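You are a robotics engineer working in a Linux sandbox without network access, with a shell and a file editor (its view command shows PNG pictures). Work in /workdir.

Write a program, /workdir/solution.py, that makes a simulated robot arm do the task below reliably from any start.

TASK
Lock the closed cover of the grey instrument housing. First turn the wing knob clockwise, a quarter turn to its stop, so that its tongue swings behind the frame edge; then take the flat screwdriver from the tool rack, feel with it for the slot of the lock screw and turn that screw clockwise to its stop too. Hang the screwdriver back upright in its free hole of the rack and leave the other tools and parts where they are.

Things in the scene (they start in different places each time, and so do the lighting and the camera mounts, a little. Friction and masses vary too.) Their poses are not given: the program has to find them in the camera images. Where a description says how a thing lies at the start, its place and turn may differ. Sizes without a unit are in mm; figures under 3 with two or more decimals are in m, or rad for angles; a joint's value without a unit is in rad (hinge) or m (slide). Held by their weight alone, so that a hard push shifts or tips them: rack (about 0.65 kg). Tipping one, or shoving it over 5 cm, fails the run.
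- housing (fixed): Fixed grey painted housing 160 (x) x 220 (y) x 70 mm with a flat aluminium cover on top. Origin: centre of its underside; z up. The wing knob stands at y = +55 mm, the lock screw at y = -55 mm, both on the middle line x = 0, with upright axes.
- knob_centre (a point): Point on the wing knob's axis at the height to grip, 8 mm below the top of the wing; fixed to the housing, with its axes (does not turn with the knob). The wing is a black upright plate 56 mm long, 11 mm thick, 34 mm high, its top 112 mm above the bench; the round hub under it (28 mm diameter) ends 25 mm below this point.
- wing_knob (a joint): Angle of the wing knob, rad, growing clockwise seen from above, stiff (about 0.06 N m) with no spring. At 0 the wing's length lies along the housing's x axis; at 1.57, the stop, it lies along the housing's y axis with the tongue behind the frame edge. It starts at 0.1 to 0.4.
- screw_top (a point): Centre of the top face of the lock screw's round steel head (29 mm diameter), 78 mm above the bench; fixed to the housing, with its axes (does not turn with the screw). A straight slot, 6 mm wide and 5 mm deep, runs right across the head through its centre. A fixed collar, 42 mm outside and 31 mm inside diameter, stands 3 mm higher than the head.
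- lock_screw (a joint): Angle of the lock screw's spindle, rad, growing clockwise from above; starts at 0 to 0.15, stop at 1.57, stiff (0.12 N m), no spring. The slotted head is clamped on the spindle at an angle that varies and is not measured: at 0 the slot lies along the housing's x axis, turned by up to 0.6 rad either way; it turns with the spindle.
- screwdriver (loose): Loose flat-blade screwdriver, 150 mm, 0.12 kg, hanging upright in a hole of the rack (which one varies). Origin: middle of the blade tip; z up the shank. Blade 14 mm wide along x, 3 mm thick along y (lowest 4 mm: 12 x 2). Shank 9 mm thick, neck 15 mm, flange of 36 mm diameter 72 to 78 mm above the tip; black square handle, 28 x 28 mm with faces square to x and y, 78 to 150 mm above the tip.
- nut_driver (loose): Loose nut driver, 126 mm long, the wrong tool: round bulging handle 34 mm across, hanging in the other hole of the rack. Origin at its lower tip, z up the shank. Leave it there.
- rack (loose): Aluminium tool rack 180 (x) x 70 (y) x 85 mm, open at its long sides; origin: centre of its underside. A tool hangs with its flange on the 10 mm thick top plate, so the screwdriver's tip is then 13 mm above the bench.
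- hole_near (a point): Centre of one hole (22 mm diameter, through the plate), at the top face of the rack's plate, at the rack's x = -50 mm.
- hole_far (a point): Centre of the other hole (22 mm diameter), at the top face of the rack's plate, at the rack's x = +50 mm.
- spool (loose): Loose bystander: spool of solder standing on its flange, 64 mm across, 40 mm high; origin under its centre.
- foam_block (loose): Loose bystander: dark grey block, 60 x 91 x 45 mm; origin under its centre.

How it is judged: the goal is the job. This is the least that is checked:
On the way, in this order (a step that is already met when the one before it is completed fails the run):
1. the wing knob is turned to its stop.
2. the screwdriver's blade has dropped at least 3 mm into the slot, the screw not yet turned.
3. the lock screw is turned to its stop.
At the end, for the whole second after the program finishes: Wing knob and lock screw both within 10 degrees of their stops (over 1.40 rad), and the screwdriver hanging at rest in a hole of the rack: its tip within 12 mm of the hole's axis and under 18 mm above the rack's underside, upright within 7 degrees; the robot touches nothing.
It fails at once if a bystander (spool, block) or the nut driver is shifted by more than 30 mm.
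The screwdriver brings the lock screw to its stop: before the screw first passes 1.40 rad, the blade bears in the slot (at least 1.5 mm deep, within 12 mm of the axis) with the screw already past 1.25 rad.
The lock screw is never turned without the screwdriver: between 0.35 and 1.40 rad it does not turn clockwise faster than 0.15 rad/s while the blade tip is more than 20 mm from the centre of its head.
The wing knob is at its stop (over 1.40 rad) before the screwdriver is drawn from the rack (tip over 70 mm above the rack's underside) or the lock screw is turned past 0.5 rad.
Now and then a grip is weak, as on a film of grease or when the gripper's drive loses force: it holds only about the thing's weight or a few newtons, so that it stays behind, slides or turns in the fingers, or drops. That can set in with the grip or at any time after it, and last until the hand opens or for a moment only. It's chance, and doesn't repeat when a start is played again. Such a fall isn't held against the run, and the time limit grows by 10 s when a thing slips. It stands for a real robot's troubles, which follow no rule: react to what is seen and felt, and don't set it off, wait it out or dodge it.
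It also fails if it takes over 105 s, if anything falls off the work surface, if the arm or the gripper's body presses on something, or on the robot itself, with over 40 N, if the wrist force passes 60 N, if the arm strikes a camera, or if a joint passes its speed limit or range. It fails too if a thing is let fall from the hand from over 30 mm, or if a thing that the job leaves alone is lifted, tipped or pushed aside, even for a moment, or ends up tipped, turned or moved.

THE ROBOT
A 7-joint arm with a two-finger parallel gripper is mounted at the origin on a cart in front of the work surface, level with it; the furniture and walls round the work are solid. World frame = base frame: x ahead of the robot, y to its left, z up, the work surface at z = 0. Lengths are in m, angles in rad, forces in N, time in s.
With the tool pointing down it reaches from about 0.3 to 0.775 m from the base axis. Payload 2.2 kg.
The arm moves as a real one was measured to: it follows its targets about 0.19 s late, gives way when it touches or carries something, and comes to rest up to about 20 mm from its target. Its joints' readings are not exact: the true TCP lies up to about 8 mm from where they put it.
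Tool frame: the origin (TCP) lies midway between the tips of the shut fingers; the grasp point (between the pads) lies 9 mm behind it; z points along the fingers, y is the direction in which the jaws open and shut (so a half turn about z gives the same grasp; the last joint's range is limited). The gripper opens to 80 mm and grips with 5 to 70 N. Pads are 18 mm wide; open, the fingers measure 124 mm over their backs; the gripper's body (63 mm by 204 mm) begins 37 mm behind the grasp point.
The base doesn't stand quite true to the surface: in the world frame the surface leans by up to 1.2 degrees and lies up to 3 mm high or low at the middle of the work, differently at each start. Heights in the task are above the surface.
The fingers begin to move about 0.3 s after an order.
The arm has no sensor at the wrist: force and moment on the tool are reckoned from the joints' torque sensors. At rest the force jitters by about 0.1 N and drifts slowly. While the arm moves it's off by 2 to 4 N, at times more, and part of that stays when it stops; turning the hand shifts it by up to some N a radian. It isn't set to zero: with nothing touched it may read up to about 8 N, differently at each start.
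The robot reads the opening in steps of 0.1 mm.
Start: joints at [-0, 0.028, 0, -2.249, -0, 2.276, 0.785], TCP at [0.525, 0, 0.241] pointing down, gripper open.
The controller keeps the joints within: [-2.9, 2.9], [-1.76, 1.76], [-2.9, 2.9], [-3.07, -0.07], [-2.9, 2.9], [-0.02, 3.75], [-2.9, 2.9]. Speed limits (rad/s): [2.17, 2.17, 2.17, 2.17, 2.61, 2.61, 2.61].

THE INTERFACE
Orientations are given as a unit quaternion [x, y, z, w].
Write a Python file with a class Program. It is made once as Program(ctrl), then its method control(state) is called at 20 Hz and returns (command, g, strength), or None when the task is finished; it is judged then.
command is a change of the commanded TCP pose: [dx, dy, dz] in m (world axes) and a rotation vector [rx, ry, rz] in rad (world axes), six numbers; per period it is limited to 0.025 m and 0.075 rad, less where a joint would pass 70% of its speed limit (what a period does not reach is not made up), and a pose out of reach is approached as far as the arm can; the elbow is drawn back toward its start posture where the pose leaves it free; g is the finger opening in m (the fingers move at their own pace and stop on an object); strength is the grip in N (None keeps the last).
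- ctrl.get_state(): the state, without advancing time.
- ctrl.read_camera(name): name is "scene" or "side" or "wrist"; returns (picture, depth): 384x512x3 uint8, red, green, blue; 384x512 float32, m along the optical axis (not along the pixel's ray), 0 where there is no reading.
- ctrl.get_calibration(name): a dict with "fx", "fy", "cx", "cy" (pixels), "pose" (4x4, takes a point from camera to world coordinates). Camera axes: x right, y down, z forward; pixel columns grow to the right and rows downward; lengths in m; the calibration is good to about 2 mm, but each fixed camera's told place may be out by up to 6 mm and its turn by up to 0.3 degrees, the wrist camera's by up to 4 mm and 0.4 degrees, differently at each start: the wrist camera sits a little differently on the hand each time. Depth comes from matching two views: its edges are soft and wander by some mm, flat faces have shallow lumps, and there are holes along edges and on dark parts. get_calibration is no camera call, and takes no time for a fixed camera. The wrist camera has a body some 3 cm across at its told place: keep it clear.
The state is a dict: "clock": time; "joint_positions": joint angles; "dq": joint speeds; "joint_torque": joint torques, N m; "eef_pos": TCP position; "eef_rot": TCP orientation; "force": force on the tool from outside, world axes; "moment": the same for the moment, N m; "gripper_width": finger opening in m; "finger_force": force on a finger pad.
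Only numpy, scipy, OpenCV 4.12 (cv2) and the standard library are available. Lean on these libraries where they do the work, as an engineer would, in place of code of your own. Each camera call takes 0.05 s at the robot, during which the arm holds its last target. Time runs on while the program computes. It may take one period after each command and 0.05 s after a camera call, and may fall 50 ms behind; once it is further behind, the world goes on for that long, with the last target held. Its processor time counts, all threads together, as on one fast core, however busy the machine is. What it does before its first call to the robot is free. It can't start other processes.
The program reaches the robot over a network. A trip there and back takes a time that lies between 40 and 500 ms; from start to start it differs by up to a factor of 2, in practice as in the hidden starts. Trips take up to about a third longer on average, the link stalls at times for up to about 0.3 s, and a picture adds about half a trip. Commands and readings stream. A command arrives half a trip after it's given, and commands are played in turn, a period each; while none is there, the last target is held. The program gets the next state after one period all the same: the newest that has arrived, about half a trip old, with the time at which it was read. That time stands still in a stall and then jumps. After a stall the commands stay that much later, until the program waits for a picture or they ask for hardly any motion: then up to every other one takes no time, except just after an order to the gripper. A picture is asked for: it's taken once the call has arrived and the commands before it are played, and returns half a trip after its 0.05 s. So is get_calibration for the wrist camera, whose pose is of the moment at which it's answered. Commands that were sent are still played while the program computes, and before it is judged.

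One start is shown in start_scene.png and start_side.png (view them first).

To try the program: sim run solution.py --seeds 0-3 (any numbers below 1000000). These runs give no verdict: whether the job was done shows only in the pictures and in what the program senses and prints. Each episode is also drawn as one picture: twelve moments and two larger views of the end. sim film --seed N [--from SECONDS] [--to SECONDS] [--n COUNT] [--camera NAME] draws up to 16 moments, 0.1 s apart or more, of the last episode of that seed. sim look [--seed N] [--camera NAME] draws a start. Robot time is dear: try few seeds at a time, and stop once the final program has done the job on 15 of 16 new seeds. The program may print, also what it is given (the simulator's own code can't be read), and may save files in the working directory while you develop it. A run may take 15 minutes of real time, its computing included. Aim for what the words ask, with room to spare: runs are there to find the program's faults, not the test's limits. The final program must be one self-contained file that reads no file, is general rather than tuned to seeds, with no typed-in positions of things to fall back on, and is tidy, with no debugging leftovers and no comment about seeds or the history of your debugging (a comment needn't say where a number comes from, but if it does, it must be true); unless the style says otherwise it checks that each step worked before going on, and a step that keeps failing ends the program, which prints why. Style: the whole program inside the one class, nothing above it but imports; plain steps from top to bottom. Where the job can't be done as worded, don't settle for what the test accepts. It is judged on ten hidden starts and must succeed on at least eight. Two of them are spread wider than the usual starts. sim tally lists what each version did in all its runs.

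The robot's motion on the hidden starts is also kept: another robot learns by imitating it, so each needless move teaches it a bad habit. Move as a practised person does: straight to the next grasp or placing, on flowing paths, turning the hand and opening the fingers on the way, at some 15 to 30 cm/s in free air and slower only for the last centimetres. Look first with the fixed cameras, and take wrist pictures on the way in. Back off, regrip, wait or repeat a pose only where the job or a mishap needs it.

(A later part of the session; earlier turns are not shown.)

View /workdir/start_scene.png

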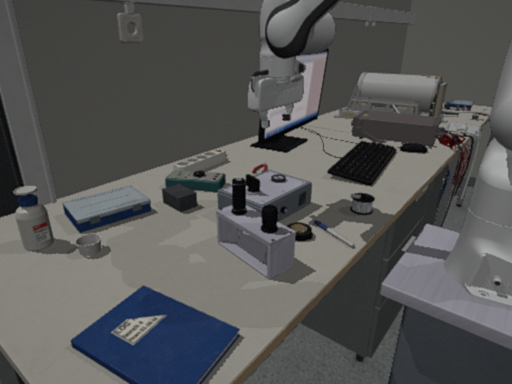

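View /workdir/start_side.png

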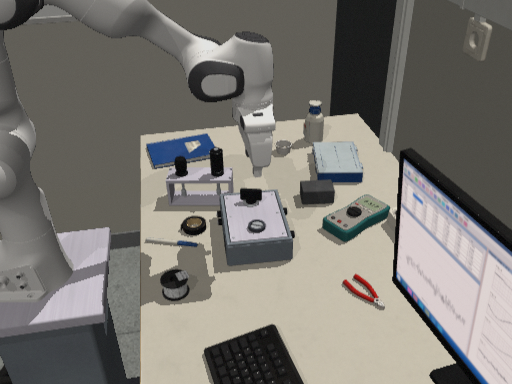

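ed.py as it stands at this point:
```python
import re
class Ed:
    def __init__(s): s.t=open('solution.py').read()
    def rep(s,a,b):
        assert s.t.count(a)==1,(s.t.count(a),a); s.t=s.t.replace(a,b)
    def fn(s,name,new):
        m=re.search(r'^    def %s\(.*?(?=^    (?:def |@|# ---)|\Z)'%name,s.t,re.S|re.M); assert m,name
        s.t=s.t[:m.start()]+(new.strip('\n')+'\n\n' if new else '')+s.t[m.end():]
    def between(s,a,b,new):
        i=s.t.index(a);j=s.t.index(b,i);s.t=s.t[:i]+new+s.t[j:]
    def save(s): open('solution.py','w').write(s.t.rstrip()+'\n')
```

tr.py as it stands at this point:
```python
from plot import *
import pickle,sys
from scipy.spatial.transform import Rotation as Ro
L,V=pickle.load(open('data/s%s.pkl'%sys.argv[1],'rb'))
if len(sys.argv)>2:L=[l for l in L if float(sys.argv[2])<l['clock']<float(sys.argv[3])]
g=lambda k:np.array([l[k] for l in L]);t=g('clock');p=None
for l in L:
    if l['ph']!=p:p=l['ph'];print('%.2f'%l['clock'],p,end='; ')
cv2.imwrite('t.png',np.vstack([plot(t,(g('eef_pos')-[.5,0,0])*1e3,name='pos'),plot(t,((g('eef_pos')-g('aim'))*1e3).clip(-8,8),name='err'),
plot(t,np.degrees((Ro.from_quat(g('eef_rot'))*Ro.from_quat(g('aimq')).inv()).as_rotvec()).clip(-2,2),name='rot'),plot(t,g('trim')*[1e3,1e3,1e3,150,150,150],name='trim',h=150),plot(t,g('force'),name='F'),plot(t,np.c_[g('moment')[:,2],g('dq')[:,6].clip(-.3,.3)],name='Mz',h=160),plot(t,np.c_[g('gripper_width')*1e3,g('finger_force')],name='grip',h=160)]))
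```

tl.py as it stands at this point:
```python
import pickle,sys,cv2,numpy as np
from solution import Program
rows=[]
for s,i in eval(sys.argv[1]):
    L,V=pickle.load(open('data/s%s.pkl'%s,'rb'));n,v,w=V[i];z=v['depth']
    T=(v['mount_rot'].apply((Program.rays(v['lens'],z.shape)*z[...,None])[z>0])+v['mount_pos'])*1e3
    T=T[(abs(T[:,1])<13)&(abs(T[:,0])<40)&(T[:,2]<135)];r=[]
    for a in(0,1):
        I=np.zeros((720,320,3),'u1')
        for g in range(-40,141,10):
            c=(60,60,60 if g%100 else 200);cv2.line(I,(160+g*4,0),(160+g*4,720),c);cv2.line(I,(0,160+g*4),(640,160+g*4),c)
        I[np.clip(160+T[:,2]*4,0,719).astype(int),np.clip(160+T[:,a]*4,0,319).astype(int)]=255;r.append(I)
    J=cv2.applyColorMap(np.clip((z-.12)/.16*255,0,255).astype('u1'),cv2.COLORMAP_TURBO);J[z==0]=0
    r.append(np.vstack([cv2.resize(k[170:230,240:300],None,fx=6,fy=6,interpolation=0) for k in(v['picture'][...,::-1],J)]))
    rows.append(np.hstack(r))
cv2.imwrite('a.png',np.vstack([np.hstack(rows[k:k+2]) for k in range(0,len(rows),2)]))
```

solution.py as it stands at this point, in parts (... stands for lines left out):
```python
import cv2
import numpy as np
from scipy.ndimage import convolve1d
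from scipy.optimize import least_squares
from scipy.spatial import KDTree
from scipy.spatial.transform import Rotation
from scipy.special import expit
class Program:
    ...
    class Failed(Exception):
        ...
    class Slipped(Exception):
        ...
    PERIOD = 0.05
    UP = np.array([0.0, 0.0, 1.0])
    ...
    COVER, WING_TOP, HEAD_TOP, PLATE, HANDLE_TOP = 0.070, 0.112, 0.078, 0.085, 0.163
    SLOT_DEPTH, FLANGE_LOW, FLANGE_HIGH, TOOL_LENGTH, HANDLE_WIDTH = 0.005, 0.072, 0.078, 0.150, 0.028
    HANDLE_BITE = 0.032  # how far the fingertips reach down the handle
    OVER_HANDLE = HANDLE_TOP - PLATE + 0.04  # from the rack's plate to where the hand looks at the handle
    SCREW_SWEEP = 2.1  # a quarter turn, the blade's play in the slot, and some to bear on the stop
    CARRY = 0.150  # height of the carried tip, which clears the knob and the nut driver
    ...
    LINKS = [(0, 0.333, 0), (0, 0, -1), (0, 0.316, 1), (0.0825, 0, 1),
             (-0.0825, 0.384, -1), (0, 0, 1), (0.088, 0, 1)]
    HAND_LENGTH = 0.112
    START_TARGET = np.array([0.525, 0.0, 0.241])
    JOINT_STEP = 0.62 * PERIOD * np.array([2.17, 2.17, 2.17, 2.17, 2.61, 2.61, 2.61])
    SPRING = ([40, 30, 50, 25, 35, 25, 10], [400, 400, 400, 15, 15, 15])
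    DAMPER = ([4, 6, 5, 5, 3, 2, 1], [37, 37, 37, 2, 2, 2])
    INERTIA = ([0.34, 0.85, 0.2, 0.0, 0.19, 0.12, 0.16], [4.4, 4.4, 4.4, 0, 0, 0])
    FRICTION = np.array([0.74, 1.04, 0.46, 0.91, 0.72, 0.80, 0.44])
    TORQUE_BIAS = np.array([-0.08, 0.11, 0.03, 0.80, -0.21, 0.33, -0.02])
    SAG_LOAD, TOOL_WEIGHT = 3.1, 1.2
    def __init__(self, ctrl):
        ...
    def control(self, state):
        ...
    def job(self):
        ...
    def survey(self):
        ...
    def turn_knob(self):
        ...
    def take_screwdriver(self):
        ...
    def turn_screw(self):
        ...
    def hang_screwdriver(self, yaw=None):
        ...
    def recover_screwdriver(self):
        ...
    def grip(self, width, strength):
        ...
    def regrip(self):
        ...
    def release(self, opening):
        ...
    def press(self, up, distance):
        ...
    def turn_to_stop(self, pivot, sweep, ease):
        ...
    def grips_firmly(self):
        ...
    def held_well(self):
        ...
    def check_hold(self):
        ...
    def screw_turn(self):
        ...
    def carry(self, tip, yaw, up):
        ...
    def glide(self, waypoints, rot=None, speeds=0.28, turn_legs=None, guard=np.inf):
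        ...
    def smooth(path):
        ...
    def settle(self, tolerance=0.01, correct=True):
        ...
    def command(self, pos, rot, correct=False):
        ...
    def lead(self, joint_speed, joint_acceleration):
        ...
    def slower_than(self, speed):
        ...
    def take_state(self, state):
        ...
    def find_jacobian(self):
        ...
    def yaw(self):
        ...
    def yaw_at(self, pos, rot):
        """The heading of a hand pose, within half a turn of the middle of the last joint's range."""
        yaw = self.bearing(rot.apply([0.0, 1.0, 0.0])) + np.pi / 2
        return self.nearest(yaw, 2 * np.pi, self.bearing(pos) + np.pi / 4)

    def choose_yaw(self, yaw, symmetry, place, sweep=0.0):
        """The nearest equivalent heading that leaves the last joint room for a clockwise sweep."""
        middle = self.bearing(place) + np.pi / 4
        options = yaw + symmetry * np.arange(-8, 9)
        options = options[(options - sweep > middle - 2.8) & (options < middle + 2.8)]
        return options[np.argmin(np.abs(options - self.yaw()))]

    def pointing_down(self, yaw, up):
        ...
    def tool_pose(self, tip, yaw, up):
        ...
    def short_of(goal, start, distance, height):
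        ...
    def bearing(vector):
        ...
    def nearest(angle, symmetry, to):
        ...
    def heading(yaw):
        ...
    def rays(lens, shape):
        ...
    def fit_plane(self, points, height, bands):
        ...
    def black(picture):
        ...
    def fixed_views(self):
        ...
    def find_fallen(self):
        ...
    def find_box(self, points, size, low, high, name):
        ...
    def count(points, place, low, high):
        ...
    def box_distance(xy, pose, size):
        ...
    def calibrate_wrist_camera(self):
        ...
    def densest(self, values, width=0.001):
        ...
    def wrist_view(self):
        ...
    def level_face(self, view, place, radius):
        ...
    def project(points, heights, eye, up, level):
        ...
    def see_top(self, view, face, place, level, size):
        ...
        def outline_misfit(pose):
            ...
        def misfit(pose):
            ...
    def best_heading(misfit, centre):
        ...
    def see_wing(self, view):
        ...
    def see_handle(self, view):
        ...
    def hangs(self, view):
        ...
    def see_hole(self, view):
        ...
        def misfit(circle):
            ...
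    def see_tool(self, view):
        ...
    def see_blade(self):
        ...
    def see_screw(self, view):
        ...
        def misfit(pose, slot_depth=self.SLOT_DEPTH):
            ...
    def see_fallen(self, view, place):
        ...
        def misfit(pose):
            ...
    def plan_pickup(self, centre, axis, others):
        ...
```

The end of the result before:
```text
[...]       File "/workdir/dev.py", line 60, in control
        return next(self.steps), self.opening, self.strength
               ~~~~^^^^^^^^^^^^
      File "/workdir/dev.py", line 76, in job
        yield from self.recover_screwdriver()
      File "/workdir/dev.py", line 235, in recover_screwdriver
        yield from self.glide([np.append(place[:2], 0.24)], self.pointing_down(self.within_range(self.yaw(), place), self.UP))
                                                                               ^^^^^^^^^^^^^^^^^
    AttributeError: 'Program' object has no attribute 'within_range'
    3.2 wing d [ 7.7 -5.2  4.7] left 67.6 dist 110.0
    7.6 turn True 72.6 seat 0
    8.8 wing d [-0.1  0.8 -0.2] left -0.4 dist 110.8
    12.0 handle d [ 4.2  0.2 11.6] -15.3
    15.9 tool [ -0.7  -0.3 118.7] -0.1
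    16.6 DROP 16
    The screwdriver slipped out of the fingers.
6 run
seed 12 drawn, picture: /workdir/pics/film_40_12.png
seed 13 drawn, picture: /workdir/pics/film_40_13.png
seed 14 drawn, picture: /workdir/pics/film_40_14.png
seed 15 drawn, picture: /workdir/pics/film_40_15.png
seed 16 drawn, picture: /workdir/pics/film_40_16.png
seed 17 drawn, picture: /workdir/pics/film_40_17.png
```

```bash
cd /workdir; python3 - <<'E'
from ed import Ed
e=Ed()
e.rep("self.bearing(pos) + np.pi / 4)\n",'''self.middle_yaw(pos))

    def middle_yaw(self, place):
        """The hand's heading over a place when the last joint is in the middle of its range."""
        return self.bearing(place) + np.pi / 4

    def within_range(self, yaw, place):
        return np.clip(yaw, self.middle_yaw(place) - 2.55, self.middle_yaw(place) + 2.55)
''')
e.rep("middle = self.bearing(place) + np.pi / 4","middle = self.middle_yaw(place)")
e.save()
E
cat > lint.py <<'E'
import re
t=open('solution.py').read()
import ast
T=ast.parse(t);d=set()
for n in ast.walk(T):
    if isinstance(n,(ast.FunctionDef,ast.ClassDef)):d.add(n.name)
    if isinstance(n,ast.Attribute) and isinstance(n.ctx,ast.Store):d.add(n.attr)
    if isinstance(n,ast.Name) and n.id.isupper():d.add(n.id)
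u={n.attr for n in ast.walk(T) if isinstance(n,ast.Attribute) and isinstance(n.ctx,ast.Load) and getattr(n.value,'id','')=='self'}
print('undefined',u-d,'unused',d-u,'long',[i+1 for i,l in enumerate(t.split('\n')) if len(l)>120])
E
python3 lint.py; python3 tr.py 13 19 40; python3 tl.py "(13,5),(13,7),(16,4),(12,5)"
```

View /workdir/t.png

View /workdir/a.png

```text
undefined set() unused {'Program', '__init__', 'outline_misfit', 'misfit', 'control'} long [165, 235, 744, 755]
19.02 turn_screw/carry/settle; 19.42 turn_screw/glide; 20.22 turn_screw/settle; 21.51 turn_screw/press; 22.61 turn_screw/press/settle; 22.72 turn_screw/carry/glide; 23.62 turn_screw/carry/settle; 24.73 turn_screw/glide; 25.38 turn_screw/settle; 26.23 turn_screw/press; 27.13 turn_screw/press/settle; 27.23 turn_screw/turn_to_stop/turn_to_stop; 30.53 turn_screw/settle; 31.25 turn_screw/carry/glide; 33.21 turn_screw/carry/settle; 33.80 turn_screw/glide; 34.60 turn_screw/settle; 34.80 turn_screw/press; 35.71 turn_screw/press/settle; 35.80 turn_screw/turn_to_stop/turn_to_stop; 38.81 turn_screw/settle; 39.37 ;
```

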